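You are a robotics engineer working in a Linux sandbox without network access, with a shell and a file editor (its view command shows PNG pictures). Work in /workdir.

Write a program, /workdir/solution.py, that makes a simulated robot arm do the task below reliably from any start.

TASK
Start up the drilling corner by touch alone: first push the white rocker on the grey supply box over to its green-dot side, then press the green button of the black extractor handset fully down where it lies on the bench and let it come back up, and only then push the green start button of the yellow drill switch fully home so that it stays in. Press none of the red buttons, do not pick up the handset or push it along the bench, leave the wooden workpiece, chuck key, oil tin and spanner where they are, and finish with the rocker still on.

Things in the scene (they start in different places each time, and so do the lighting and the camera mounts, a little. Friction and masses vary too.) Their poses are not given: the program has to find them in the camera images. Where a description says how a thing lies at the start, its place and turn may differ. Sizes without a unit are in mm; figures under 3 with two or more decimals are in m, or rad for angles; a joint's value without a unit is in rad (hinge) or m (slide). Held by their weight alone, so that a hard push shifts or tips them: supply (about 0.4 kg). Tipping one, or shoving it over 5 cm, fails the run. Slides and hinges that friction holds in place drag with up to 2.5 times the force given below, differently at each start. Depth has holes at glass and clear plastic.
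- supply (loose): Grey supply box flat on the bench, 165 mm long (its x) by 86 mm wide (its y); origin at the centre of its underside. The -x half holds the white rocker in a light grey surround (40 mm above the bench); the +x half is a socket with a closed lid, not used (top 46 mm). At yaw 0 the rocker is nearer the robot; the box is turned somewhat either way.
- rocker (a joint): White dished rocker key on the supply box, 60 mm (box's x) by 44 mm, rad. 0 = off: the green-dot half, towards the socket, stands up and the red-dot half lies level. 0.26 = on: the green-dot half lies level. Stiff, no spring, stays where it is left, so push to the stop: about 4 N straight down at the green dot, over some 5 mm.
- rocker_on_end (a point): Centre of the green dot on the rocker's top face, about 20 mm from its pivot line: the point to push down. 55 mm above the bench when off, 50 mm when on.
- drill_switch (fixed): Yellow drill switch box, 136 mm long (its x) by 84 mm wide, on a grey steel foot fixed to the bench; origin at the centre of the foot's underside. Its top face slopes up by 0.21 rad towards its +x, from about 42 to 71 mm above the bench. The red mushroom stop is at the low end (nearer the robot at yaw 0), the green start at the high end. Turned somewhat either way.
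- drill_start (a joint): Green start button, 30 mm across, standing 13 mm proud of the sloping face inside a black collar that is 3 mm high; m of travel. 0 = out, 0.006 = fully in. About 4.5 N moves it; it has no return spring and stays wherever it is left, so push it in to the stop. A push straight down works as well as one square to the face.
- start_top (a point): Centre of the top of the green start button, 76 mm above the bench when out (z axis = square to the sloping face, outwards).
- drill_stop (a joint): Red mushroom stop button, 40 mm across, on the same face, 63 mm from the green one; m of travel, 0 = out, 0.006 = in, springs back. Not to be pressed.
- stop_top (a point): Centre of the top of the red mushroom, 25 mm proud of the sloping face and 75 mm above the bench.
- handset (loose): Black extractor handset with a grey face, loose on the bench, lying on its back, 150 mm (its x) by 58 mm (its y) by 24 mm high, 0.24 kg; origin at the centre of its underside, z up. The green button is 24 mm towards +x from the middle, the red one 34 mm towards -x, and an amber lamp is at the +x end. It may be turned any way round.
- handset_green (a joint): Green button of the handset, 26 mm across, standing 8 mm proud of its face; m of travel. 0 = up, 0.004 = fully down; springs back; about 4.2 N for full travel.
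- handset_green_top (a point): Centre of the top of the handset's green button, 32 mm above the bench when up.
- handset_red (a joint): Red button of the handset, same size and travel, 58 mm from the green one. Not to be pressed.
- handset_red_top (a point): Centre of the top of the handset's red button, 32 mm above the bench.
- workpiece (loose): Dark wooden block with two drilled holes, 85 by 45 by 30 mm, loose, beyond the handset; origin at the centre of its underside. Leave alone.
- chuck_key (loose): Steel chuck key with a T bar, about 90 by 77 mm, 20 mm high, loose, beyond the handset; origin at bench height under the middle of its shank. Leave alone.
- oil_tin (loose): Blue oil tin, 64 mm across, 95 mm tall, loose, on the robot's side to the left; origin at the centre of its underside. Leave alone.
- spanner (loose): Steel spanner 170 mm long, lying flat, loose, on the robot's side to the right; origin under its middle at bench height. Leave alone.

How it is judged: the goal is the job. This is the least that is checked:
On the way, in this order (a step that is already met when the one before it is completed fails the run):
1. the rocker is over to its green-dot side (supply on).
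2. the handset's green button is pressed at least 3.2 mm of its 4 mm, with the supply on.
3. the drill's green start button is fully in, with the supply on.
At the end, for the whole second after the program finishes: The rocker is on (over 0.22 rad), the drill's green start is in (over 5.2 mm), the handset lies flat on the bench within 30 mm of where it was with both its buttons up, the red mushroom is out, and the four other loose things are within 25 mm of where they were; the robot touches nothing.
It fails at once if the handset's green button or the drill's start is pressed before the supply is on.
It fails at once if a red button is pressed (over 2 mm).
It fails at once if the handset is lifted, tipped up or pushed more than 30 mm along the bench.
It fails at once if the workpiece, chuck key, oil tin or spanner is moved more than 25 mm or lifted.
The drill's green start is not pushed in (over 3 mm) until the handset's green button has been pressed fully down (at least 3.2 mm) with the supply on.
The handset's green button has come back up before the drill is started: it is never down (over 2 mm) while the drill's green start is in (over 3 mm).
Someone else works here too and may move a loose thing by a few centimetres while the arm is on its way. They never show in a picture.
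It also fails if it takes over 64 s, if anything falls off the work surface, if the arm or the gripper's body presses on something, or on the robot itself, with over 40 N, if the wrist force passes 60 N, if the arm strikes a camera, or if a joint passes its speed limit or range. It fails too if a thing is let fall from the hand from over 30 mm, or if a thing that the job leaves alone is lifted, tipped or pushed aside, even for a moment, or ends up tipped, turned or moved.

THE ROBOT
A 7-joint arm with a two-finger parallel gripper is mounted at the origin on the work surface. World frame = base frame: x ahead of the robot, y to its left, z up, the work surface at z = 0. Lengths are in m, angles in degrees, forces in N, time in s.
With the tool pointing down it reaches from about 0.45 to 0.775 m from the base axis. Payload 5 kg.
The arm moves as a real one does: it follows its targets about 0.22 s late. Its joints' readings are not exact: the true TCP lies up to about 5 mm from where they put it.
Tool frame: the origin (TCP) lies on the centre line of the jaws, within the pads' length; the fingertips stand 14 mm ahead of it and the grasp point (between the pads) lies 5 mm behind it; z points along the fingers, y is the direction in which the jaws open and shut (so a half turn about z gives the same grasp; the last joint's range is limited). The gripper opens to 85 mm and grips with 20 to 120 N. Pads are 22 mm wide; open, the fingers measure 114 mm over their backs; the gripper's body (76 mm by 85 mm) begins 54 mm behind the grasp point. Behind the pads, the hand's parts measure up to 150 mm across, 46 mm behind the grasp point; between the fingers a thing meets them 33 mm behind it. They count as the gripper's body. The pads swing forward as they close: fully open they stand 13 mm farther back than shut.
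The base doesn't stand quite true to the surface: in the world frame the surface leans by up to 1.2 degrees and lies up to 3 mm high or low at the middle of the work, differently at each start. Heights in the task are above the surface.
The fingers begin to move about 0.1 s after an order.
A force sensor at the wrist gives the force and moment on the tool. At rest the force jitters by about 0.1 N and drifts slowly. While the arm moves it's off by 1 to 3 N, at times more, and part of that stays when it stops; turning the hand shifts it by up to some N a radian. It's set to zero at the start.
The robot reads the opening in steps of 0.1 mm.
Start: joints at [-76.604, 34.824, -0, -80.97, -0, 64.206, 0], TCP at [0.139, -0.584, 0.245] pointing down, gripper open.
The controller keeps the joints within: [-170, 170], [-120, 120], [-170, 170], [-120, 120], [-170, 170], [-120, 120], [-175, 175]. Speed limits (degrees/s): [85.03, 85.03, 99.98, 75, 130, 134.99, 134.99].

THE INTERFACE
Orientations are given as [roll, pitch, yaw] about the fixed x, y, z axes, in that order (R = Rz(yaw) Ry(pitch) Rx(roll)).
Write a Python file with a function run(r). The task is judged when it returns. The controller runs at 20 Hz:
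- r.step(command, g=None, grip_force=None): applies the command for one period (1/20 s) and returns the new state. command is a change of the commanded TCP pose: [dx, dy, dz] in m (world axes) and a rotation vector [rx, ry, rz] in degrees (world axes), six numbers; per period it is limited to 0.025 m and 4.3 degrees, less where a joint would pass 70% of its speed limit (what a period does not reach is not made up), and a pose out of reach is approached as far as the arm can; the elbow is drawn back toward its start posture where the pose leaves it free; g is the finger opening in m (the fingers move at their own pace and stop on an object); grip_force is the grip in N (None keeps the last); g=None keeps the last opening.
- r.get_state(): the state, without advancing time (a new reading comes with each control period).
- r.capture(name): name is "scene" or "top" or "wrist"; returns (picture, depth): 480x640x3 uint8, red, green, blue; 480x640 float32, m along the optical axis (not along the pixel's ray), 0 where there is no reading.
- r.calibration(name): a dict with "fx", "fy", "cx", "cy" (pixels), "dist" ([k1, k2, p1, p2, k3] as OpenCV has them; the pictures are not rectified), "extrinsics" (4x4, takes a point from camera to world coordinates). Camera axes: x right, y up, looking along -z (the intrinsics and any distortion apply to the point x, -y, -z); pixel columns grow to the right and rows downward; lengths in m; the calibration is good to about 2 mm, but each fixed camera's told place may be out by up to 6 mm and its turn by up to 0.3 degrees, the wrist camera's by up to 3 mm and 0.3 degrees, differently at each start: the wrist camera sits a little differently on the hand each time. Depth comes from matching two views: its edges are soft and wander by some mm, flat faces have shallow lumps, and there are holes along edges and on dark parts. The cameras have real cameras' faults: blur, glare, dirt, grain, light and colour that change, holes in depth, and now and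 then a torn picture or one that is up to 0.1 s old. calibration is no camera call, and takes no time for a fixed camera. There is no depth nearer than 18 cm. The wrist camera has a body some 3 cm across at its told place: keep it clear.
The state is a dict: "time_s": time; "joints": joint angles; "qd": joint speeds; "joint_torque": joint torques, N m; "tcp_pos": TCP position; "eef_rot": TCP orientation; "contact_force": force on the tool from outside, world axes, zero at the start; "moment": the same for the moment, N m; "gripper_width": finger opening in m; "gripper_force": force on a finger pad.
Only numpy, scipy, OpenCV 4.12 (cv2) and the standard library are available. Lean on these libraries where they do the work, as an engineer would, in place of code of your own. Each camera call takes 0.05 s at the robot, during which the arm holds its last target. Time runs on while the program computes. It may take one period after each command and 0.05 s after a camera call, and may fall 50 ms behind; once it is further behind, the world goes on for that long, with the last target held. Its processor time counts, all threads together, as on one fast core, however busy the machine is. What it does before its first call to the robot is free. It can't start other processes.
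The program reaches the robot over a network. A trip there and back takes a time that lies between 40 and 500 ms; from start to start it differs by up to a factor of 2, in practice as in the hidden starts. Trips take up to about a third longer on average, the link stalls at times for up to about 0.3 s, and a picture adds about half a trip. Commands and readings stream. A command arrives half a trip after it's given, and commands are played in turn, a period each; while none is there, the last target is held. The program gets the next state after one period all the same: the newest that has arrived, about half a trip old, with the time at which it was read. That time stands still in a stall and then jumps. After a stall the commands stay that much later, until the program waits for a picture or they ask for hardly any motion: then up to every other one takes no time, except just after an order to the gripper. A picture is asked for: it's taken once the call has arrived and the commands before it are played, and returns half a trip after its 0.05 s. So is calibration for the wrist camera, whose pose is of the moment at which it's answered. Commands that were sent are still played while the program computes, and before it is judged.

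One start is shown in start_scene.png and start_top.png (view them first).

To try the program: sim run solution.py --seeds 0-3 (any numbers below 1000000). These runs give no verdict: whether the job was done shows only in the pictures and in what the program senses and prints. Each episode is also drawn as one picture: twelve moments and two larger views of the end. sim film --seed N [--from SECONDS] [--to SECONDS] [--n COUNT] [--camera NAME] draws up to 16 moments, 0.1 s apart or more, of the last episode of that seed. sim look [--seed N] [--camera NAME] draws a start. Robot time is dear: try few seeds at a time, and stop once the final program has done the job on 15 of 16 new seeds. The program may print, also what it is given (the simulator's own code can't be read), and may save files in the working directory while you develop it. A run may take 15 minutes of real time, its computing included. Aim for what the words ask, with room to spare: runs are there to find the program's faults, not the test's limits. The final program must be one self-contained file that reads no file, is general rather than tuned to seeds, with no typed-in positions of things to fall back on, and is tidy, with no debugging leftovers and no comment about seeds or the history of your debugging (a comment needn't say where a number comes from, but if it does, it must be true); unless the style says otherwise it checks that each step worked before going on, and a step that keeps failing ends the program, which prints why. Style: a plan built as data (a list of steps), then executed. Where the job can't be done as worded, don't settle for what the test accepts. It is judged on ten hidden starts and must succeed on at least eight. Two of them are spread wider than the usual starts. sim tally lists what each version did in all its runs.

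View /workdir/start_scene.png

View /workdir/start_top.png

```bash
cd /workdir; ls -la; sim --help; sim run --help; sim look --help; sim film --help; nproc; python3 -c "import cv2, scipy, numpy; print(cv2.__version__, scipy.__version__, numpy.__version__)"
```

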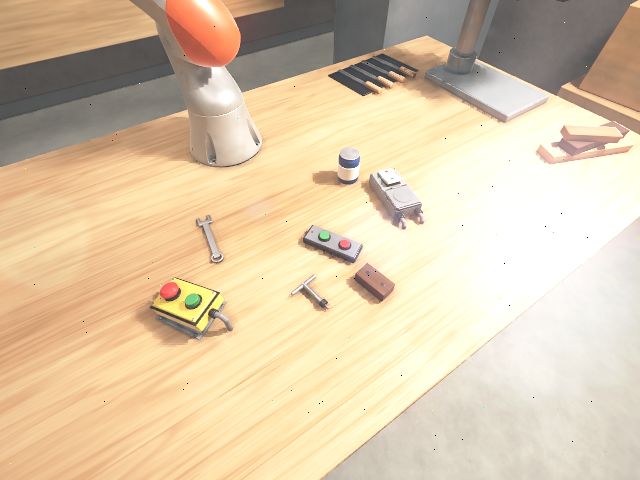

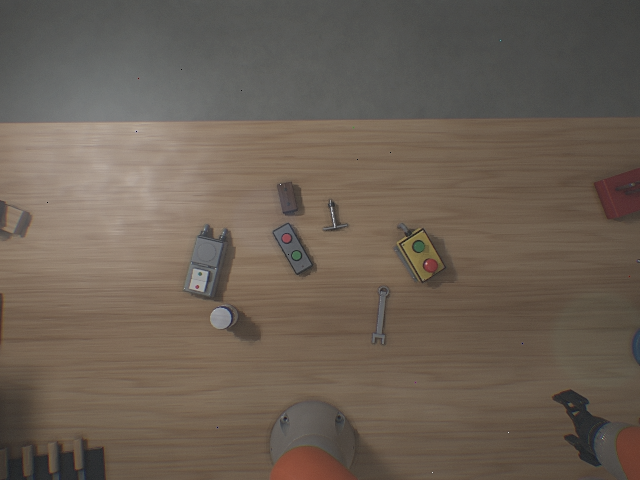

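```text
total 696
drwxr-xr-x  3 agent agent   4096 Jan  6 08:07 .
drwxr-xr-x 23 root  root    4096 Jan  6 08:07 ..
drwxr-xr-x  2 agent agent   4096 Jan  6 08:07 pics
-rw-r--r--  1 agent agent 342931 Jan  1  1970 start_scene.png
-rw-r--r--  1 agent agent 353849 Jan  1  1970 start_top.png
usage: sim [-h] {run,look,film,tally} ...

positional arguments:
  {run,look,film,tally}

options:
  -h, --help            show this help message and exit
usage: sim run [-h] [--seeds SEEDS] [--film] program

positional arguments:
  program

options:
  -h, --help     show this help message and exit
  --seeds SEEDS
  --film
usage: sim look [-h] [--seed SEED] [--camera CAMERA]

options:
  -h, --help       show this help message and exit
  --seed SEED
  --camera CAMERA
usage: sim film [-h] [--seed SEED] [--from START] [--to STOP] [--n N]
                [--camera CAMERA]

options:
  -h, --help       show this help message and exit
  --seed SEED
  --from START
  --to STOP
  --n N
  --camera CAMERA
4
4.12.0 1.16.1 2.3.5
```

```bash
cd /workdir; for s in 1 2 3 4 5 6; do sim look --seed $s --camera top; done; sim look --seed 1 --camera wrist; ls pics; sim tally
```

```text
picture: /workdir/pics/look_1.png
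picture: /workdir/pics/look_2.png
picture: /workdir/pics/look_3.png
picture: /workdir/pics/look_4.png
picture: /workdir/pics/look_5.png
picture: /workdir/pics/look_6.png
picture: /workdir/pics/look_7.png
look_1.png
look_2.png
look_3.png
look_4.png
look_5.png
look_6.png
look_7.png
no runs yet
```

```bash
cd /workdir; python3 -c "
import cv2,numpy as np
ims=[cv2.imread(f'pics/look_{i}.png') for i in range(1,7)]
print(ims[0].shape)
cv2.imwrite('m.png',np.vstack([np.hstack(ims[:3]),np.hstack(ims[3:])]))"
```

View /workdir/m.png

View /workdir/pics/look_7.png

```text
(480, 640, 3)
```

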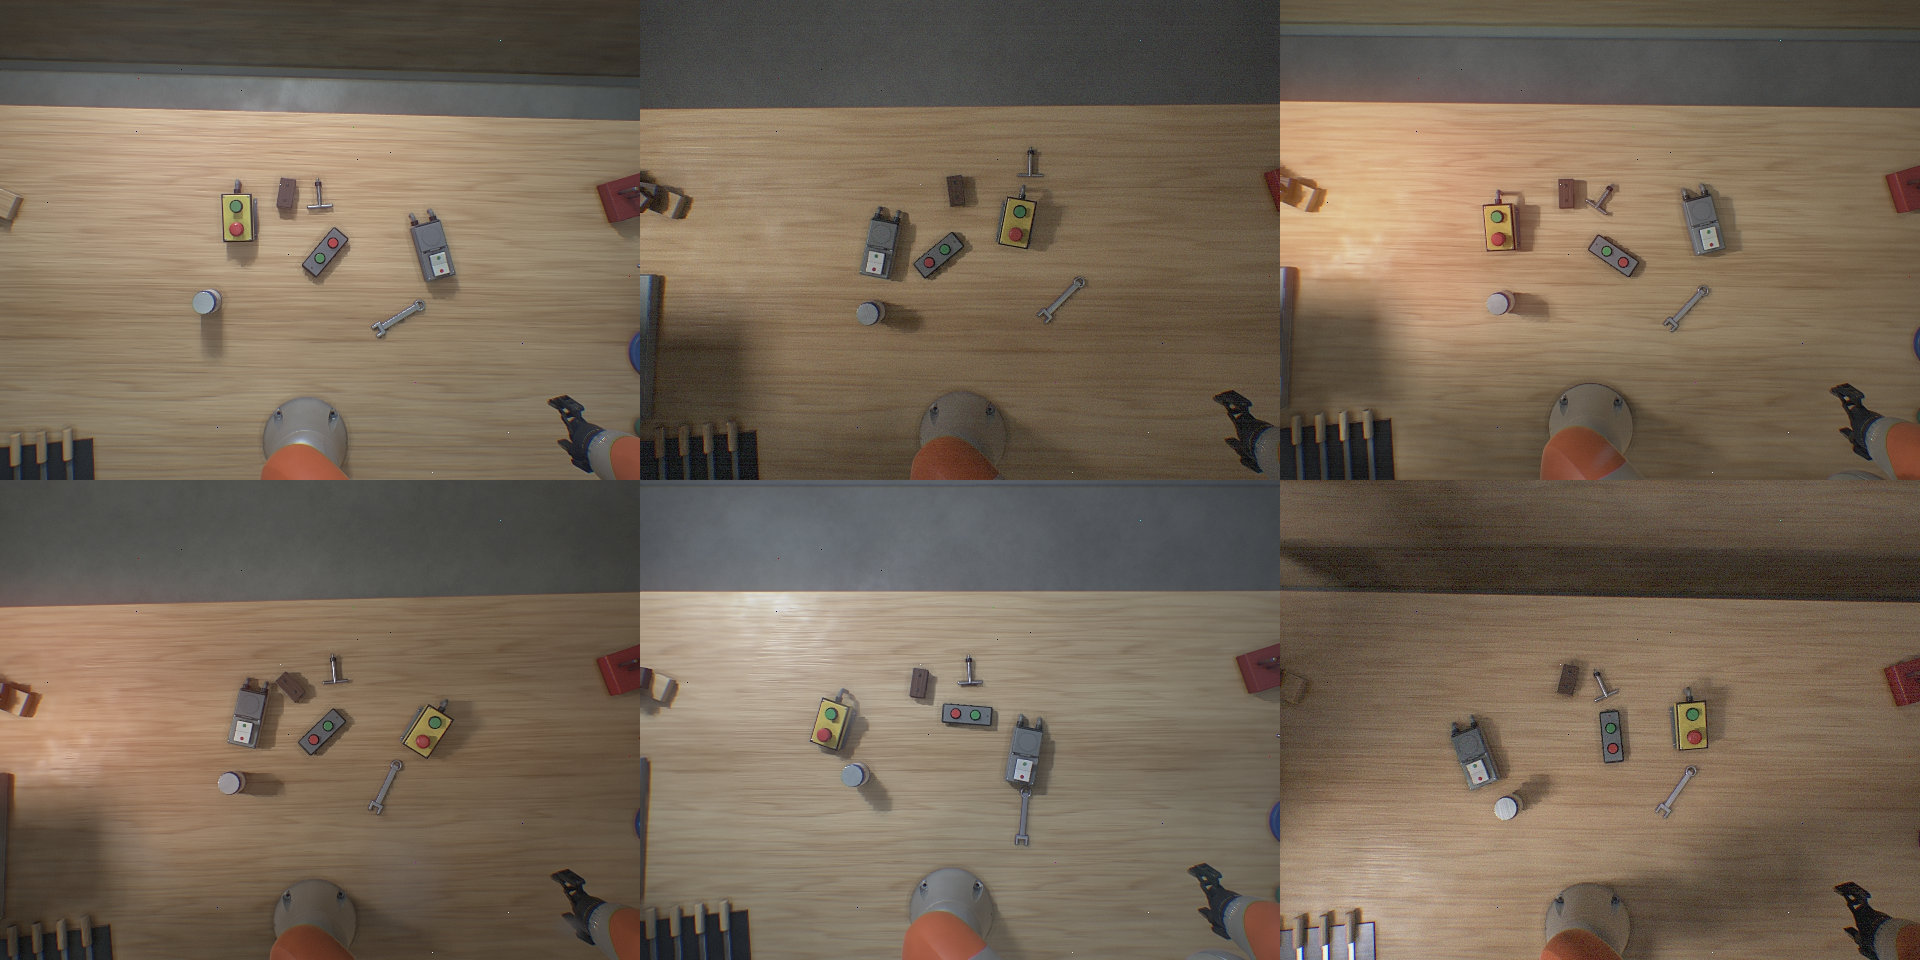

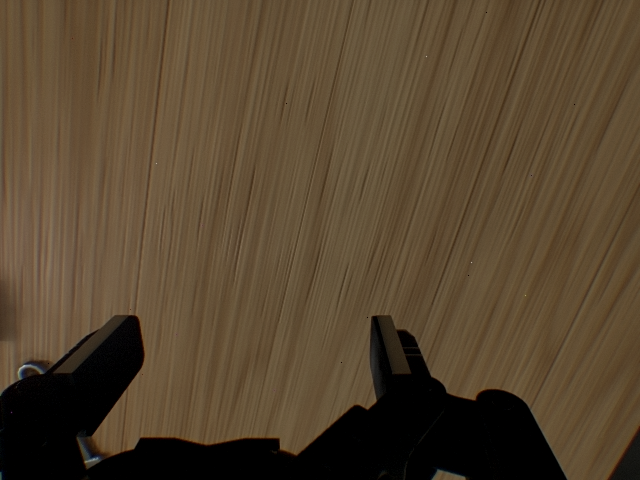

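```bash
cd /workdir; mkdir -p data; cat > probe.py <<'E'
import numpy as np, pickle, time
from scipy.spatial.transform import Rotation as Rot
def run(r):
    np.set_printoptions(precision=4,suppress=True)
    s=r.get_state(); print(s)
    out={}
    for n in ('top','scene','wrist'):
        c=r.calibration(n); out[n]=(r.capture(n),c); print(n,c, r.get_state()['time_s'])
    out['s']=s
    p=np.array(s['tcp_pos']); 
    a0=np.arctan2(p[1],p[0]); rad=np.hypot(p[0],p[1])
    N=60; prev=p.copy(); pa=0
    for i in range(1,N+1):
        u=i/N; u=u*u*(3-2*u)
        a=a0*(1-u); rr=rad+(0.55-rad)*u
        q=np.array([rr*np.cos(a),rr*np.sin(a),p[2]])
        s=r.step(list(q-prev)+[0,0,np.degrees(a-a0-pa)],g=0); prev=q; pa=a-a0
        if i%6==0: print(s['time_s'],q,np.array(s['tcp_pos']),np.array(s['contact_force']))
    for i in range(20):
        s=r.step([0]*6)
        if i%2==0: print(s['time_s'],np.array(s['tcp_pos']),np.array(s['contact_force']))
    print(s)
    out['w2']=(r.capture('wrist'),r.calibration('wrist'),r.get_state())
    out['t2']=(r.capture('top'),)
    print(out['w2'][1])
    pickle.dump(out,open('data/probe.pkl','wb'))
E
sim run probe.py --seeds 1; python3 -c "
import pickle,cv2,numpy as np
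o=pickle.load(open('data/probe.pkl','rb'))
def d(x,a,b): return cv2.applyColorMap(np.clip((x-a)/(b-a)*255,0,255).astype('u1'),cv2.COLORMAP_TURBO)
t=o['top'][0];w=o['w2'][0];m=np.median(t[1])
cv2.imwrite('m.png',np.vstack([np.hstack([o['t2'][0][0][...,::-1],d(t[1],m-.12,m+.03)]),np.hstack([w[0][...,::-1],d(w[1],.15,.6)])]))"
```

View /workdir/m.png

```text
seed 1: ran (6.81 s)
  peaks (forces smoothed over 0.04 s; joint_speed as a share of its limit): {'wrist_N': 0.89, 'joint_speed': 0.37}
  printed:
    {'time_s': 0.0, 'joints': array([-76.6044,  34.8244,   0.    , -80.9705,   0.    ,  64.2058,
            -0.0001]), 'qd': array([-0.0673,  0.0002,  0.083 ,  0.0415,  0.0461,  0.0165,  0.0404]), 'joint_torque': array([  0.9636, -58.0513,  -0.0535,  23.9069,  -0.5897,   0.0133,
             0.0129]), 'tcp_pos': array([ 0.139 , -0.5837,  0.2453]), 'eef_rot': array([-180.    ,    0.0007,  -76.6044]), 'contact_force': array([0., 0., 0.]), 'moment': array([ 0.0021, -0.0048,  0.0014]), 'gripper_force': 0.0, 'gripper_width': 0.085426}
    top {'fx': 413.4266666666666, 'fy': 413.4266666666666, 'cx': 319.5, 'cy': 239.5, 'dist': array([-0.,  0.,  0.,  0.,  0.]), 'extrinsics': array([[ 0.0147,  0.9978, -0.0641,  0.4892],
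           [-0.9996,  0.0164,  0.0251,  0.0034],
           [ 0.0261,  0.0637,  0.9976,  1.2086],
           [ 0.    ,  0.    ,  0.    ,  1.    ]])} 0.175
    scene {'fx': 332.13333333333327, 'fy': 332.13333333333327, 'cx': 319.5, 'cy': 239.5, 'dist': array([0.0016, 0.    , 0.    , 0.    , 0.    ]), 'extrinsics': array([[ 0.5862, -0.6444,  0.491 ,  0.97  ],
           [ 0.8099,  0.4821, -0.3341, -0.2921],
           [-0.0214,  0.5935,  0.8045,  0.7033],
           [ 0.    ,  0.    ,  0.    ,  1.    ]])} 0.375
    wrist {'fx': 393.75, 'fy': 393.2, 'cx': 322.88, 'cy': 241.4, 'dist': array([-0.0551,  0.0614, -0.0003,  0.0012, -0.0211]), 'extrinsics': array([[-0.9726,  0.222 ,  0.0687,  0.1333],
           [-0.2324, -0.9282, -0.2907, -0.6623],
           [-0.0008, -0.2987,  0.9543,  0.3736],
           [ 0.    ,  0.    ,  0.    ,  1.    ]])} 0.7917
    1.1 [ 0.1604 -0.5767  0.2453] [ 0.1394 -0.5835  0.2453] [-0.4987 -0.2126 -0.0215]
    1.4 [ 0.2167 -0.5539  0.2453] [ 0.1569 -0.5779  0.2453] [-0.3578 -0.1606 -0.1197]
    1.6917 [ 0.2941 -0.5106  0.2453] [ 0.2056 -0.5589  0.2453] [-0.4417 -0.3515 -0.1423]
    1.9917 [ 0.3772 -0.4438  0.2453] [ 0.2774 -0.5212  0.2453] [-0.3077 -0.0826 -0.0339]
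    2.3 [ 0.4512 -0.3564  0.2453] [ 0.362  -0.4579  0.2453] [1.4083 0.2584 0.2248]
    2.5917 [ 0.5059 -0.2574  0.2453] [ 0.4353 -0.3784  0.2453] [ 0.7415  1.0922 -0.0581]
    2.9 [ 0.5376 -0.1597  0.2453] [ 0.4955 -0.2802  0.2453] [ 0.345   1.0231 -0.0285]
    3.1917 [ 0.5498 -0.077   0.2453] [ 0.5314 -0.1844  0.2453] [ 1.4752  0.8345 -1.0426]
    3.5 [ 0.551  -0.0206  0.2453] [ 0.5482 -0.0953  0.2453] [ 0.2911  1.7102 -0.5449]
    3.7917 [ 0.55   -0.      0.2453] [ 0.5513 -0.0342  0.2453] [0.9801 1.9965 0.0905]
    3.8417 [ 0.5512 -0.0267  0.2453] [ 0.2608  2.0826 -0.1722]
    3.95 [ 0.5508 -0.0138  0.2453] [-0.3496  1.7025 -1.0945]
    4.05 [ 0.5504 -0.0063  0.2453] [ 0.2719  2.3439 -0.0423]
    4.15 [ 0.5502 -0.0026  0.2453] [0.5066 1.4199 0.0262]
    4.2417 [ 0.5501 -0.0011  0.2453] [ 0.3917  1.2799 -0.1403]
    4.3333 [ 0.55   -0.0005  0.2453] [0.2204 1.2241 0.011 ]
    4.45 [ 0.55   -0.0002  0.2453] [ 0.0209  1.0503 -0.1853]
    4.55 [ 0.55   -0.0001  0.2453] [ 0.1639  1.1247 -0.2569]
    4.6417 [ 0.55   -0.      0.2453] [ 0.1158  1.0335 -0.1497]
    4.75 [ 0.55   -0.      0.2453] [ 0.1868  1.2315 -0.2233]
    {'time_s': 4.7917, 'joints': array([ -9.2241,  29.269 ,  12.7341, -90.8107,  -7.0978,  60.7157,
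             5.414 ]), 'qd': array([ 3.2758, -0.3914, -4.5111, -0.1063,  2.6187, -0.2231, -1.9571]), 'joint_torque': array([  0.034 , -51.3166,   2.4986,  23.2259,  -0.6532,  -0.0383,
             0.0001]), 'tcp_pos': array([ 0.55  , -0.    ,  0.2453]), 'eef_rot': array([179.9997,   0.0024,  -0.0005]), 'contact_force': array([ 0.0816,  1.1252, -0.1331]), 'moment': array([ 0.0183, -0.0032,  0.0162]), 'gripper_force': 0.0, 'gripper_width': 0.0}
    {'fx': 393.75, 'fy': 393.2, 'cx': 322.88, 'cy': 241.4, 'dist': array([-0.0551,  0.0614, -0.0003,  0.0012, -0.0211]), 'extrinsics': array([[ 0.0007,  0.9543,  0.2987,  0.6252],
           [-1.    ,  0.0009, -0.0005, -0.0238],
           [-0.0008, -0.2987,  0.9543,  0.3735],
           [ 0.    ,  0.    ,  0.    ,  1.    ]])}
seed 1 drawn, picture: /workdir/pics/film_1_1.png
1 run
```

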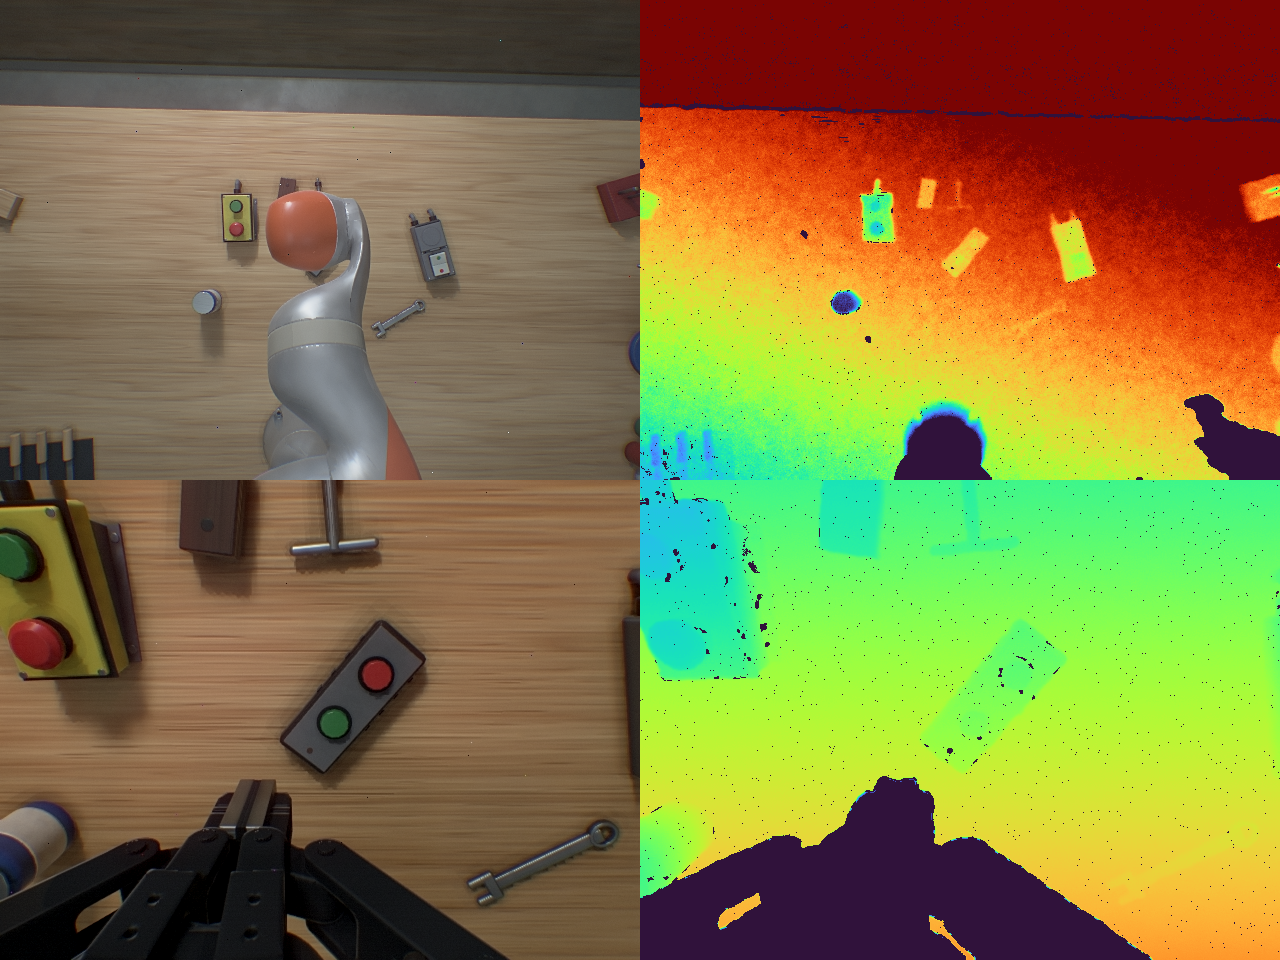

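```bash
cd /workdir; cat > a.py <<'E'
import pickle,cv2,numpy as np
o=pickle.load(open('data/probe.pkl','rb'))
def cloud(d,c):
    K=np.array([[c['fx'],0,c['cx']],[0,c['fy'],c['cy']],[0,0,1]])
    uv=np.dstack(np.meshgrid(np.arange(640),np.arange(480))).astype('f4').reshape(-1,1,2)
    n=cv2.undistortPoints(uv,K,np.array(c['dist'])).reshape(480,640,2)
    ray=np.dstack([n[...,0],-n[...,1],-np.ones((480,640))]);E=np.array(c['extrinsics'])
    return ray*d[...,None]@E[:3,:3].T+E[:3,3]
out=[]
for (im,d),c in (o['top'],o['w2'][:2],o['scene']):
    P=cloud(d,c); ok=(d>0)&(P[...,0]>.3)&(P[...,0]<.85)&(abs(P[...,1])<.5)&(abs(P[...,2])<.03)
    Q=P[ok];A=np.c_[Q[:,:2],np.ones(len(Q))];k=np.ones(len(Q),bool)
    for t in (.01,.005,.003,.003):
        w=np.linalg.lstsq(A[k],Q[k,2],rcond=None)[0];k=abs(A@w-Q[:,2])<t
    print(w,w@[.6,0,1],np.std((A@w-Q[:,2])[k]),k.mean())
    H=P[...,2]-P[...,:2]@w[:2]-w[2]
    v=cv2.applyColorMap(np.clip((H+.01)/.1*255,0,255).astype('u1'),cv2.COLORMAP_TURBO);v[d==0]=0
    out.append((im[...,::-1],v,H,P))
z=lambda x:cv2.resize(x[160:330,180:480],None,fx=4,fy=4,interpolation=cv2.INTER_NEAREST)
cv2.imwrite('m.png',np.vstack([z(out[0][0]),z(out[0][1])]))
H,P=out[0][2:]
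for n,(u,v) in dict(start=(236,206),stop=(237,229),hg=(320,258),hr=(333,243),rg=(438,259),rr=(441,271),sock=(430,238)).items(): print(n,P[v,u],np.median(H[v-1:v+2,u-1:u+2]),out[0][0][v,u][::-1])
H,P=out[1][2:]
for n,(u,v) in dict(start=(12,72),stop=(35,163),hg=(334,242),hr=(376,194)).items(): print(n,P[v,u],np.median(H[v-4:v+5,u-4:u+5]),out[1][0][v,u][::-1])
E
python3 a.py
```

View /workdir/m.png

```text
[-0.01757087  0.00307957  0.00982577] -0.0007167529744520253 0.0016244443212094111 0.6399819010591232
[-0.01323147  0.00120973  0.01030639] 0.0023675093373531544 0.0008126739175388001 0.897043252748483
[-0.01559861  0.00039897  0.00630699] -0.0030521764960257493 0.001407755984649737 0.8604570203166557
start [0.65089142 0.20622793 0.07235898] 0.07577359298173504 [ 89 122  93]
stop [0.58709228 0.20117886 0.07559803] 0.07546843842496158 [149  78  82]
hg [ 0.51209732 -0.02839118  0.0323354 ] 0.032340845894630085 [ 75 117  82]
hr [ 0.55554457 -0.06499318  0.03002057] 0.03015635117637759 [152  68  72]
rg [ 0.51388794 -0.35919068  0.05573047] 0.05333358793645627 [66 82 79]
rr [ 0.48036715 -0.36926152  0.05038367] 0.05196180742773242 [120  49  66]
sock [ 0.57355789 -0.3405317   0.04277436] 0.04567200779217608 [ 91  95 103]
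start [0.65750589 0.19528849 0.07844746] 0.0768578259464039 [38 81 41]
stop [0.59428299 0.19391576 0.07725448] 0.07533825433509378 [126  31  30]
hg [ 0.51908272 -0.03360562  0.03631074] 0.03154589181413198 [42 86 49]
hr [ 0.5623598  -0.06985186  0.03424229] 0.03172263875918516 [122  33  32]
```

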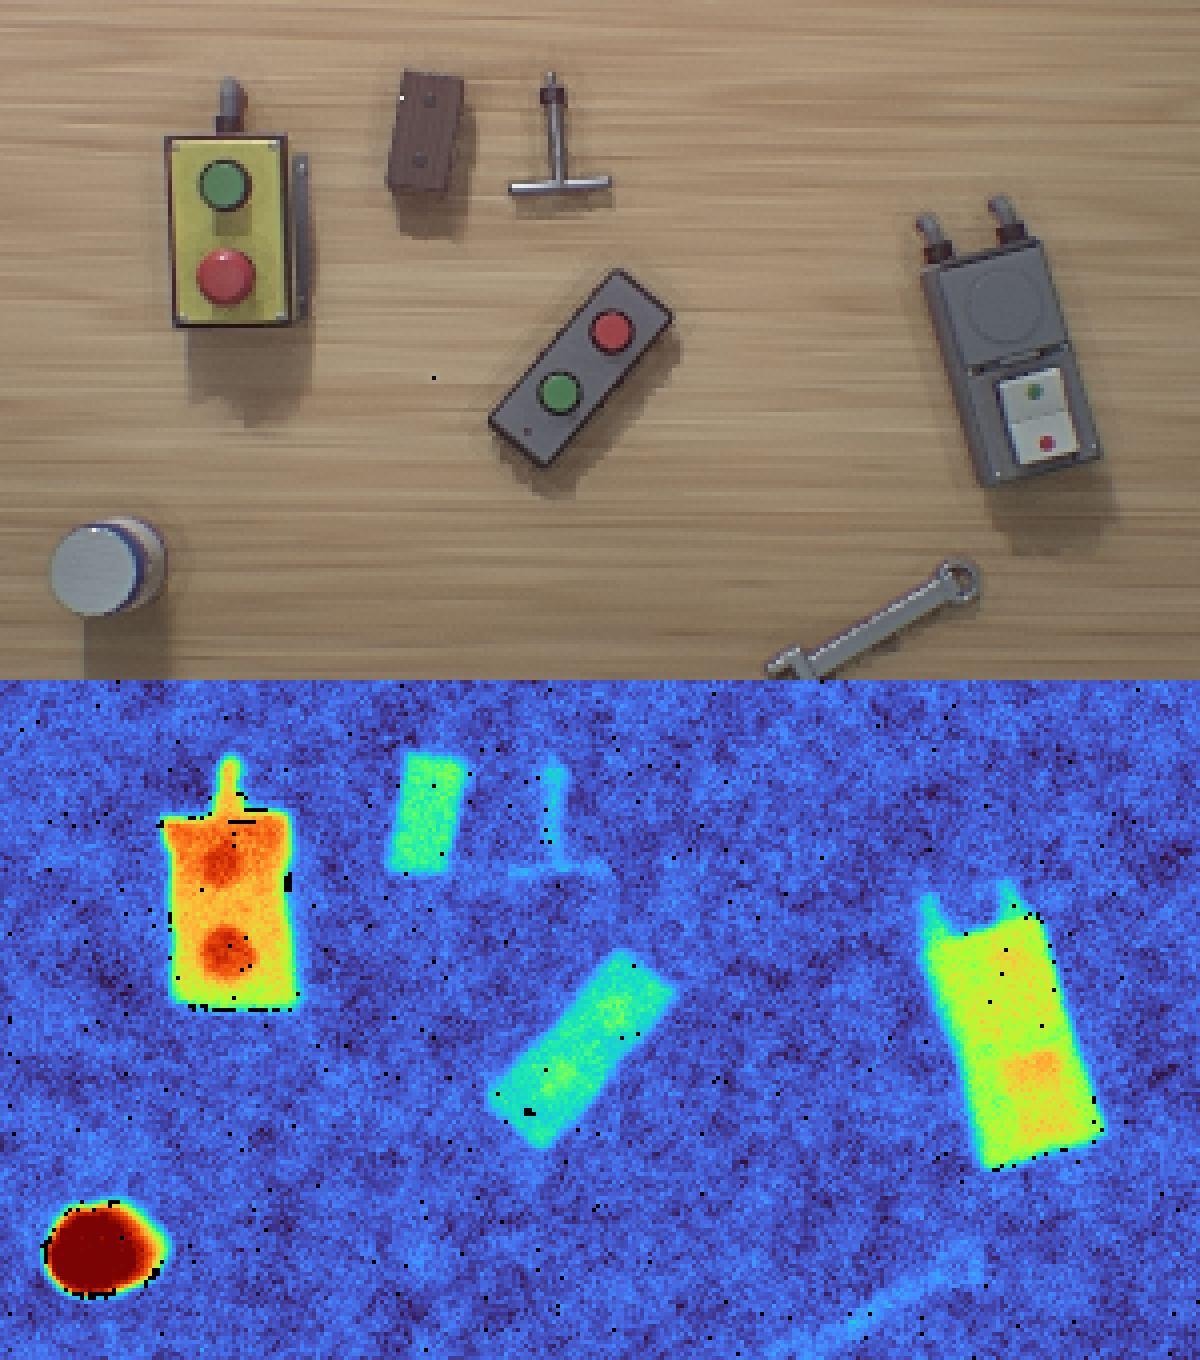

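```bash
cd /workdir; cat > solution.py <<'E'
"""Start up the drilling corner: supply rocker, extractor handset, drill start.

The top camera finds the three boxes by their shape. For each one the wrist
camera then finds the green mark beside the red one, and the shut fingertips
push it down until the wrist feels the stop. Lengths in m, angles in rad.
"""
from dataclasses import dataclass

import cv2
import numpy as np
from scipy.spatial.transform import Rotation

PERIOD = 0.05
TIP = 0.014             # the fingertips' lead over the TCP
TRAVEL_HEIGHT = 0.17    # fingertips over the bench between boxes
LOOK_GAP = 0.10         # fingertips over a mark for a view with depth
CHECK_GAP = 0.025       # ... for the last view before a push
START_GAP = 0.008       # ... where the slow push begins
STAND_BACK = 0.03       # sideways offset that keeps the fingers out of a view
PUSH_SPEED = 0.004
TRIES = 3


class StepFailed(Exception):
    """A step did not work; the message says why."""


@dataclass(frozen=True)
class Control:
    """A green mark to push, the red one beside it and the box under both."""
    name: str
    box: tuple          # length and width of the box
    box_top: tuple      # range of heights of its top
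    height: float       # of the green mark, before the push
    green_radius: float
    red_radius: float
    spacing: float      # from the green mark to the red one
    travel: float       # of the green mark to its stop
    stop_force: float   # N, clear of the most it can take to move
    rise_before: float  # height of the green mark over the red one
    rise_after: float


ROCKER = Control("supply rocker", box=(0.165, 0.086), box_top=(0.034, 0.058),
                 height=0.055, green_radius=0.005, red_radius=0.005, spacing=0.039,
                 travel=0.005, stop_force=14.0, rise_before=0.005, rise_after=-0.005)
HANDSET = Control("handset's green button", box=(0.150, 0.058), box_top=(0.016, 0.036),
                  height=0.032, green_radius=0.013, red_radius=0.013, spacing=0.058,
                  travel=0.004, stop_force=10.0, rise_before=0.0, rise_after=0.0)
DRILL = Control("drill's green start", box=(0.136, 0.084), box_top=(0.047, 0.084),
                height=0.076, green_radius=0.015, red_radius=0.020, spacing=0.064,
                travel=0.006, stop_force=16.0, rise_before=0.001, rise_after=-0.005)


# ---------------------------------------------------------------- vision

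class Camera:
    """A camera's lens, converting between pixels and points."""
    FLIP = np.array([1.0, -1.0, -1.0])  # between the robot's camera axes and OpenCV's

    def __init__(self, calibration):
        c = calibration
        self.matrix = np.array([[c["fx"], 0, c["cx"]], [0, c["fy"], c["cy"]], [0, 0, 1]])
        self.dist = np.asarray(c["dist"], float)
        self.told_pose = np.asarray(c["extrinsics"], float)
        size = (640, 480)
        self.maps = cv2.initUndistortRectifyMap(self.matrix, self.dist, None, self.matrix,
                                                size, cv2.CV_32FC1)
        u, v = np.meshgrid(np.arange(size[0]), np.arange(size[1]))
        rays = np.dstack([u, v, np.ones_like(u)]) @ np.linalg.inv(self.matrix).T
        self.rays = (rays * self.FLIP).astype(np.float32)


class View:
    """An undistorted picture, with each pixel's world point (NaN without depth)."""

    def __init__(self, camera, pose, picture, depth):
        self.camera, self.pose = camera, pose
        self.picture = cv2.remap(picture, *camera.maps, cv2.INTER_LINEAR)
        depth = cv2.remap(depth, *camera.maps, cv2.INTER_NEAREST)
        depth[depth <= 0] = np.nan
        self.points = cv2.transform(camera.rays * depth[..., None], pose[:3])

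    def fit_bench(self):
        """The bench plane z = a x + b y + c, as (a, b, c)."""
        p = self.points[::4, ::4].reshape(-1, 3).astype(float)
        p = p[in_work_area(p) & (np.abs(p[:, 2]) < 0.025)]
        if len(p) < 500:
            raise StepFailed("too little of the bench is in view")
        xy1 = np.c_[p[:, :2], np.ones(len(p))]
        keep = np.ones(len(p), bool)
        for tolerance in (0.010, 0.005, 0.003, 0.003):
            bench = np.linalg.lstsq(xy1[keep], p[keep, 2], rcond=None)[0]
            keep = np.abs(xy1 @ bench - p[:, 2]) < tolerance
        return bench

    def plan_view(self, image, bench, height, corner, cell, size):
        """Resample an image on a level over the bench; columns run along x, rows along y."""
        origin = np.r_[corner, bench_z(bench, corner) + height]
        grid_to_world = np.c_[[cell, 0, cell * bench[0]], [0, cell, cell * bench[1]],
                              origin - self.pose[:3, 3]]
        to_pixel = self.camera.matrix * Camera.FLIP @ self.pose[:3, :3].T @ grid_to_world
        return cv2.warpPerspective(image, to_pixel, (size, size),
                                   flags=cv2.INTER_LINEAR | cv2.WARP_INVERSE_MAP)


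def in_work_area(points):
    x, y = points[..., 0], points[..., 1]
    return (x > 0.25) & (x < 0.88) & (np.abs(y) < 0.60)


def bench_z(bench, points):
    return points[..., 0] * bench[0] + points[..., 1] * bench[1] + bench[2]


@dataclass
class Sighting:
    position: np.ndarray    # world point
    axis: float             # direction of the box's length, give or take a half turn
    rise: float = np.nan    # height of the green mark over the red one


def find_box(view, bench, control):
    """Match a rectangle of the box's size and height against the depth picture."""
    cell = 0.005
    p = view.points[in_work_area(view.points)]
    height = p[:, 2] - bench_z(bench, p)
    corner = p[:, :2].min(axis=0)
    col, row = np.round((p[:, :2] - corner) / cell).astype(int).T
    votes = np.zeros((row.max() + 1, col.max() + 1), np.float32)
    count = np.zeros_like(votes)
    np.add.at(votes, (row, col), (height > control.box_top[0]) & (height < control.box_top[1]))
    np.add.at(count, (row, col), 1)
    fits = cv2.blur(votes, (3, 3)) / np.maximum(cv2.blur(count, (3, 3)), 0.01)

    x, y = np.meshgrid(*[np.arange(-24, 25) * cell] * 2)
    best_score, best = 0.0, None
    for axis in np.radians(np.arange(0, 180, 6)):
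        along = np.abs(x * np.cos(axis) + y * np.sin(axis)) - control.box[0] / 2
        across = np.abs(y * np.cos(axis) - x * np.sin(axis)) - control.box[1] / 2
        outside = np.maximum(along, across)
        top, rim = outside < 0, (outside > 0.005) & (outside < 0.02)
        score = cv2.filter2D(fits, -1, top / top.sum() - 0.5 * rim / rim.sum(),
                             borderType=cv2.BORDER_CONSTANT)
        _, peak, _, at = cv2.minMaxLoc(score)
        if peak > best_score:
            centre = corner + cell * np.array(at)
            best_score = peak
            best = Sighting(np.r_[centre, bench_z(bench, centre) + control.height], axis)
    if best_score < 0.5:
        raise StepFailed(f"no box of the right shape for the {control.name}")
    return best


def disc_contrast(image, radius):
    """Mean of an image over a disc less its mean over the ring around, at each pixel."""
    reach = int(radius) + 5
    distance = np.hypot(*np.mgrid[-reach:reach + 1, -reach:reach + 1])
    disc, ring = distance <= radius, (distance > radius + 1) & (distance <= reach)
    return cv2.filter2D(image, -1, disc / disc.sum() - ring / ring.sum())


def find_mark(view, bench, control, near):
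    """Find a green disc with a red one at the control's spacing, around a world point."""
    cell, size = 0.001, 260
    corner = near[:2] - cell * size / 2
    level = (bench, control.height, corner, cell, size)
    red, green, _ = cv2.split(view.plan_view(view.picture, *level).astype(np.float32))
    greenness = (green - red) / (green + red + 30)
    green_fit = disc_contrast(greenness, control.green_radius / cell)
    red_fit = -disc_contrast(greenness, control.red_radius / cell)

    spacing = control.spacing / cell
    rows, cols = np.indices(greenness.shape)
    peaks = (green_fit == cv2.dilate(green_fit, np.ones((15, 15)))) & (green_fit > 0.05)
    heights = view.plan_view(view.points[..., 2] - bench_z(bench, view.points), *level)

    def height_at(col, row, radius):
        patch = heights[np.hypot(cols - col, rows - row) < 0.7 * radius / cell]
        known = patch[np.isfinite(patch)]
        return np.median(known) if len(known) > 0.3 * len(patch) else np.nan

    best_score, best = 0.08, None
    for row, col in sorted(np.argwhere(peaks), key=lambda p: -green_fit[tuple(p)])[:6]:
        ring = np.abs(np.hypot(cols - col, rows - row) - spacing) < 4
        _, red_peak, _, (red_col, red_row) = cv2.minMaxLoc(red_fit, ring.astype(np.uint8))
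        score = min(green_fit[row, col], red_peak)
        if score <= best_score:
            continue
        height = height_at(col, row, control.green_radius)
        if abs(height - control.height) > 0.012:
            continue
        centre = corner + cell * np.array([col, row])
        best_score = score
        best = Sighting(np.r_[centre, bench_z(bench, centre) + control.height],
                        np.arctan2(row - red_row, col - red_col),
                        height - height_at(red_col, red_row, control.red_radius))
    if best is None:
        raise StepFailed(f"the wrist camera does not see the {control.name}")
    return best


# ---------------------------------------------------------------- motion

def wrap(angle, period=2 * np.pi):
    return (angle + period / 2) % period - period / 2


class Arm:
    """Moves the shut fingertips, pointing down, and takes pictures."""

    def __init__(self, r):
        self.r = r
        self.state = r.get_state()
        self.goal, self.yaw = self.tip(), self.tool_yaw()
        self.top = Camera(r.calibration("top"))
        self.wrist = Camera(r.calibration("wrist"))
        self.wrist_mount = np.linalg.inv(self.tool_pose()) @ self.wrist.told_pose

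    def tool_pose(self):
        pose = np.eye(4)
        pose[:3, :3] = Rotation.from_euler("xyz", self.state["eef_rot"], degrees=True).as_matrix()
        pose[:3, 3] = self.state["tcp_pos"]
        return pose

    def tip(self):
        return (self.tool_pose() @ [0, 0, TIP, 1])[:3]

    def tool_yaw(self):
        return np.radians(self.state["eef_rot"][2])

    def command(self, goal, yaw):
        turn = np.degrees(wrap(yaw - self.yaw))
        self.state = self.r.step([*(goal - self.goal), 0.0, 0.0, turn], g=0.0)
        self.goal, self.yaw = np.array(goal), yaw

    def hold(self, seconds):
        for _ in range(round(seconds / PERIOD)):
            self.command(self.goal, self.yaw)

    def move(self, goal, yaw=None, speed=0.2):
        """Move on an arc about the base, easing in and out."""
        def polar(point, tool_yaw):
            bearing = np.arctan2(point[1], point[0])
            return np.array([np.hypot(*point[:2]), bearing, point[2], wrap(tool_yaw - bearing)])

        start = polar(self.goal, self.yaw)
        change = polar(goal, self.yaw if yaw is None else yaw) - start
        length = np.linalg.norm(change[:3] * [1, start[0], 1])
        seconds = max(0.3, length / speed, abs(change[1]) / 0.55, abs(change[3]) / 0.9,
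                      abs(change[1] + change[3]) / 0.9)
        steps = int(np.ceil(seconds / PERIOD))
        for u in np.arange(1, steps + 1) / steps:
            radius, bearing, z, twist = start + change * u * u * (3 - 2 * u)
            self.command(np.array([radius * np.cos(bearing), radius * np.sin(bearing), z]),
                         bearing + twist)

    def settle(self):
        """Wait for the arm to come to rest at its goal."""
        for _ in range(50):
            self.hold(PERIOD)
            if (np.linalg.norm(self.tip() - self.goal) < 0.0005
                    and abs(wrap(self.tool_yaw() - self.yaw)) < 0.004):
                return
        self.goal, self.yaw = self.tip(), self.tool_yaw()
        raise StepFailed("the arm did not reach its goal")

    def top_view(self):
        return View(self.top, self.top.told_pose, *self.r.capture("top"))

    def wrist_view(self):
        self.settle()
        shot = self.r.capture("wrist")
        self.state = self.r.get_state()
        return View(self.wrist, self.tool_pose() @ self.wrist_mount, *shot)

    def force(self):
        return np.asarray(self.state["contact_force"], float)


# ---------------------------------------------------------------- the job

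class Job:
    def __init__(self, r):
        self.arm = Arm(r)
        self.seen = {}
        self.bench = None

    def survey(self, *controls):
        view = self.arm.top_view()
        self.bench = view.fit_bench()
        self.seen = {control: find_box(view, self.bench, control) for control in controls}

    def stand_over(self, control, gap, back=STAND_BACK, speed=0.2):
        seen = self.seen[control]
        bearing = np.arctan2(seen.position[1], seen.position[0])
        yaw = bearing + wrap(seen.axis + np.pi / 2 - bearing, np.pi)
        self.arm.move(seen.position + [-back * np.cos(yaw), -back * np.sin(yaw), gap], yaw, speed)

    def look(self, control):
        view = self.arm.wrist_view()
        self.bench = view.fit_bench()
        self.seen[control] = s = find_mark(view, self.bench, control, self.seen[control].position)
        print(self.arm.state["time_s"], control.name, s)

    def do(self, control):
        arm = self.arm
        self.stand_over(control, max(LOOK_GAP, TRAVEL_HEIGHT - control.height), speed=0.35)
        self.look(control)
        yaw = None
        self.stand_over(control, CHECK_GAP)
        self.look(control)
        self.stand_over(control, START_GAP, 0, 0.06)
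        arm.settle()
        zero = arm.force()
        floor = self.seen[control].position[2] - control.travel - 0.012
        while arm.goal[2] > floor and (arm.force() - zero)[2] < control.stop_force:
            arm.command(arm.goal - [0, 0, PUSH_SPEED * PERIOD], arm.yaw)
        for _ in range(15):
            arm.command(arm.goal + [0, 0, 0.001], arm.yaw)
        self.stand_over(control, max(LOOK_GAP, TRAVEL_HEIGHT - control.height))
        self.look(control)


def run(r):
    job = Job(r)
    job.survey(ROCKER, HANDSET, DRILL)
    print(job.seen.values())
    for c in (ROCKER, HANDSET, DRILL):
        job.do(c)
E
cat > harness.txt <<'E'


_run = run
class _Log:
    def __init__(s, r): s.r=r; s.steps=[]; s.shots=[]; s.cal={}
    def step(s,c,g=None,grip_force=None):
        st=s.r.step(c,g=g,grip_force=grip_force); s.steps.append((list(c),st)); return st
    def get_state(s): return s.r.get_state()
    def calibration(s,n):
        c=s.r.calibration(n); s.cal.setdefault(n,(c,s.r.get_state())); return c
    def capture(s,n):
        x=s.r.capture(n); s.shots.append((n,x,s.r.get_state())); return x
def run(r):
    import pickle, os
    np.set_printoptions(precision=4,suppress=True)
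    L=_Log(r)
    try: _run(L)
    finally:
        k=len(os.listdir('data'))
        with open('data/r%03d.pkl'%k,'xb') as f: pickle.dump(dict(steps=L.steps,shots=L.shots,cal=L.cal),f)
        print('saved',k)
E
cat > t0.py <<'E'
import pickle,numpy as np,time
from solution import *
np.set_printoptions(precision=4,suppress=True)
o=pickle.load(open('data/probe.pkl','rb'))
c=Camera(o['top'][1]);t=time.time();v=View(c,c.told_pose,*o['top'][0]);b=v.fit_bench()
for k in (ROCKER,HANDSET,DRILL): print(find_box(v,b,k),time.time()-t)
c=Camera(o['w2'][1]);t=time.time();v=View(c,c.told_pose,*o['w2'][0]);b=v.fit_bench()
print(find_mark(v,b,HANDSET,np.array([.54,-.05,.03])),time.time()-t)
E
python3 t0.py
```

```text
Sighting(position=array([ 0.54  , -0.355 ,  0.0541]), axis=np.float64(0.3141592653589793), rise=nan) 0.07396078109741211
Sighting(position=array([ 0.53  , -0.045 ,  0.0323]), axis=np.float64(2.4085543677521746), rise=nan) 0.1418163776397705
Sighting(position=array([0.63  , 0.21  , 0.0754]), axis=np.float64(0.0), rise=nan) 0.20811176300048828
Sighting(position=array([ 0.517 , -0.034 ,  0.0354]), axis=np.float64(2.4534476884439105), rise=np.float64(-0.000160198705789677)) 0.019768953323364258
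```

```bash
cd /workdir; cat solution.py harness.txt > dev.py; sim run dev.py --seeds 1; cat > show.py <<'E'
import pickle,sys,cv2,numpy as np
o=pickle.load(open('data/r%03d.pkl'%int(sys.argv[1]),'rb'))
ims=[x[0][...,::-1] for n,x,s in o['shots']]
while len(ims)%3: ims.append(ims[0]*0)
cv2.imwrite('m.png',np.vstack([np.hstack(ims[i:i+3]) for i in range(0,len(ims),3)]))
if len(sys.argv)>2:
  z=o['cal']['top'][1]['tcp_pos'][2]
  for c,s in o['steps']:
    z+=c[2]
    if abs(c[0])+abs(c[1])==0 and c[2]!=0: print('%.2f cmd %.2f meas %.2f'%(s['time_s'],z*1e3-14,s['tcp_pos'][2]*1e3-14),np.round(s['contact_force'],1))
E
python3 show.py 1 f
```

View /workdir/m.png

```text
seed 1: stopped at 4.63 s: the program stopped with an error, or used up its computing time (4.63 s, 0.29 s of it while the program computed)
  peaks (forces smoothed over 0.04 s; joint_speed as a share of its limit): {'wrist_N': 2.22, 'joint_speed': 0.5}
  printed:
    Traceback (most recent call last):
      File "/workdir/dev.py", line 347, in run
        try: _run(L)
             ~~~~^^^
      File "/workdir/dev.py", line 330, in run
        job.do(c)
        ~~~~~~^^^
      File "/workdir/dev.py", line 309, in do
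        self.look(control)
        ~~~~~~~~~^^^^^^^^^
      File "/workdir/dev.py", line 301, in look
        view = self.arm.wrist_view()
      File "/workdir/dev.py", line 272, in wrist_view
        self.settle()
        ~~~~~~~~~~~^^
      File "/workdir/dev.py", line 266, in settle
        raise StepFailed("the arm did not reach its goal")
    program.StepFailed: the arm did not reach its goal
    dict_values([Sighting(position=array([ 0.545 , -0.355 ,  0.0541]), axis=np.float64(0.3141592653589793), rise=nan), Sighting(position=array([ 0.53  , -0.045 ,  0.0323]), axis=np.float64(2.4085543677521746), rise=nan), Sighting(position=array([0.635 , 0.21  , 0.0753]), axis=np.float64(0.10471975511965978), rise=nan)])
    saved 1
seed 1 drawn, picture: /workdir/pics/film_2_1.png
1 run
```

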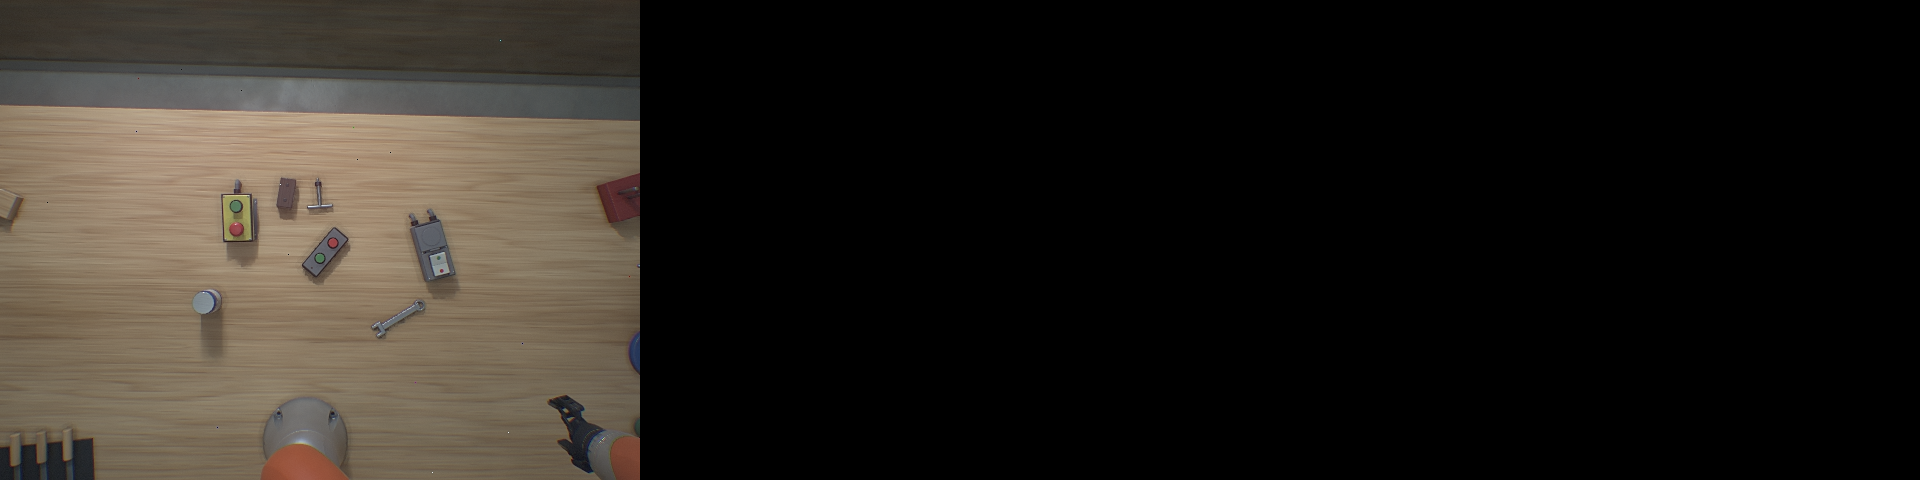

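```bash
cd /workdir; python3 -c "
import pickle,numpy as np
np.set_printoptions(precision=4,suppress=True,linewidth=200)
o=pickle.load(open('data/r001.pkl','rb'))
p=o['cal']['top'][1]['tcp_pos'].copy();y=o['cal']['top'][1]['eef_rot'][2]
for i,(c,s) in enumerate(o['steps']):
  p+=c[:3];y+=c[5]
  if i%3==0: print(s['time_s'],round(np.linalg.norm(c[:3]),4),p,round(y,2),s['tcp_pos'],s['eef_rot'],np.round(s['qd']))
"
```

```text
0.625 0.0017 [ 0.1406 -0.5834  0.2451] -76.59 [ 0.139  -0.5837  0.2453] [180.       0.0005 -76.6044] [ 0.  0.  0. -0. -0.  0.  0.]
0.7917 0.0105 [ 0.1632 -0.5789  0.2421] -76.37 [ 0.139  -0.5837  0.2453] [180.       0.0004 -76.6044] [-0. -0. -0.  0. -0. -0. -0.]
0.9583 0.0173 [ 0.2069 -0.5675  0.2362] -75.93 [ 0.1422 -0.5831  0.2449] [179.9931  -0.0025 -76.5915] [ 5.  1.  1.  0. -0. -1.  6.]
1.1167 0.022 [ 0.2647 -0.5468  0.2282] -75.34 [ 0.1606 -0.5795  0.2424] [179.9883  -0.005  -76.4233] [16.  3.  2.  1. -1. -2. 16.]
1.2583 0.0247 [ 0.3288 -0.5157  0.219 ] -74.66 [ 0.194  -0.5713  0.2379] [179.9854  -0.007  -76.096 ] [27.  5.  3.  1. -2. -3. 27.]
1.4167 0.0252 [ 0.3918 -0.475   0.2094] -73.95 [ 0.2484 -0.5534  0.2305] [179.9867  -0.0083 -75.5354] [36.  6.  4.  2. -3. -4. 36.]
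1.5667 0.0236 [ 0.4475 -0.4289  0.2002] -73.26 [ 0.3092 -0.5263  0.2219] [179.9897  -0.0079 -74.8847] [41.  7.  4.  3. -3. -5. 41.]
1.6917 0.0197 [ 0.4913 -0.3837  0.1922] -72.68 [ 0.3588 -0.4977  0.2145] [-179.9991    0.0001  -74.305 ] [38.  7.  3.  2. -3. -4. 37.]
1.8667 0.0135 [ 0.5207 -0.3473  0.1863] -72.24 [ 0.4211 -0.4521  0.2046] [179.9962  -0.0059 -73.5916] [40.  7.  3.  3. -2. -4. 39.]
2.0083 0.0051 [ 0.5348 -0.3279  0.1833] -72.02 [ 0.4662 -0.4105  0.1969] [-179.9976    0.      -72.9991] [36.  6.  2.  3. -2. -4. 34.]
2.1667 0.0 [ 0.5357 -0.3265  0.1831] -72.0 [ 0.504  -0.3683  0.1897] [-179.9932    0.0077  -72.4524] [27.  5.  1.  2. -1. -3. 25.]
2.3167 0.0 [ 0.5357 -0.3265  0.1831] -72.0 [ 0.5249 -0.3413  0.1854] [-179.9921    0.0133  -72.1232] [14.  2. -0.  1.  0. -1. 12.]
2.4667 0.0 [ 0.5357 -0.3265  0.1831] -72.0 [ 0.5325 -0.3306  0.1837] [-179.9952    0.009   -72.0153] [ 5.  1. -1.  0.  1. -0.  3.]
2.6083 0.0 [ 0.5357 -0.3265  0.1831] -72.0 [ 0.5345 -0.3278  0.1833] [-179.9988    0.0032  -72.0019] [ 2.  0. -1.  0.  1. -0.  1.]
2.7583 0.0 [ 0.5357 -0.3265  0.1831] -72.0 [ 0.535  -0.3271  0.1832] [-179.9999    0.001   -71.9978] [ 1.  0. -1.  0.  1. -0. -0.]
2.9167 0.0 [ 0.5357 -0.3265  0.1831] -72.0 [ 0.5351 -0.3269  0.1831] [179.9998   0.0008 -72.0003] [ 1.  0. -1.  0.  1. -0. -0.]
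3.0583 0.0 [ 0.5357 -0.3265  0.1831] -72.0 [ 0.5352 -0.3268  0.1831] [-179.9999    0.0003  -71.9999] [ 1.  0. -1.  0.  1.  0. -1.]
3.2083 0.0 [ 0.5357 -0.3265  0.1831] -72.0 [ 0.5352 -0.3268  0.1831] [-179.9999    0.0004  -72.0001] [ 1. -0. -1. -0.  1.  0. -0.]
3.3667 0.0 [ 0.5357 -0.3265  0.1831] -72.0 [ 0.5352 -0.3268  0.1831] [180.       0.0007 -72.0003] [ 1.  0. -1.  0.  1.  0. -0.]
3.5167 0.0 [ 0.5357 -0.3265  0.1831] -72.0 [ 0.5352 -0.3268  0.1831] [179.9998   0.0003 -72.0001] [ 1. -0. -1. -0.  1. -0. -0.]
3.6583 0.0 [ 0.5357 -0.3265  0.1831] -72.0 [ 0.5352 -0.3268  0.1831] [180.       0.0004 -72.0002] [ 1.  0. -1.  0.  1.  0. -0.]
3.8083 0.0 [ 0.5357 -0.3265  0.1831] -72.0 [ 0.5352 -0.3268  0.1831] [179.9999   0.0005 -72.0002] [ 1. -0. -1.  0.  1.  0. -0.]
3.9667 0.0 [ 0.5357 -0.3265  0.1831] -72.0 [ 0.5352 -0.3268  0.1831] [179.9999   0.0003 -72.0001] [ 0. -0. -1. -0.  1. -0. -0.]
4.1167 0.0 [ 0.5357 -0.3265  0.1831] -72.0 [ 0.5352 -0.3268  0.1831] [-179.9997    0.0004  -72.    ] [ 0. -0. -1.  0.  1.  0. -0.]
4.2583 0.0 [ 0.5357 -0.3265  0.1831] -72.0 [ 0.5352 -0.3268  0.1831] [179.9999   0.0005 -72.    ] [ 0. -0. -1.  0.  1.  0. -0.]
4.3917 0.0 [ 0.5357 -0.3265  0.1831] -72.0 [ 0.5352 -0.3268  0.1831] [-179.9999    0.0005  -71.9999] [ 0.  0. -1. -0.  0. -0. -0.]
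4.5583 0.0 [ 0.5357 -0.3265  0.1831] -72.0 [ 0.5352 -0.3268  0.1831] [-179.9998    0.0005  -71.9999] [ 0.  0. -1. -0.  0.  0. -0.]
```

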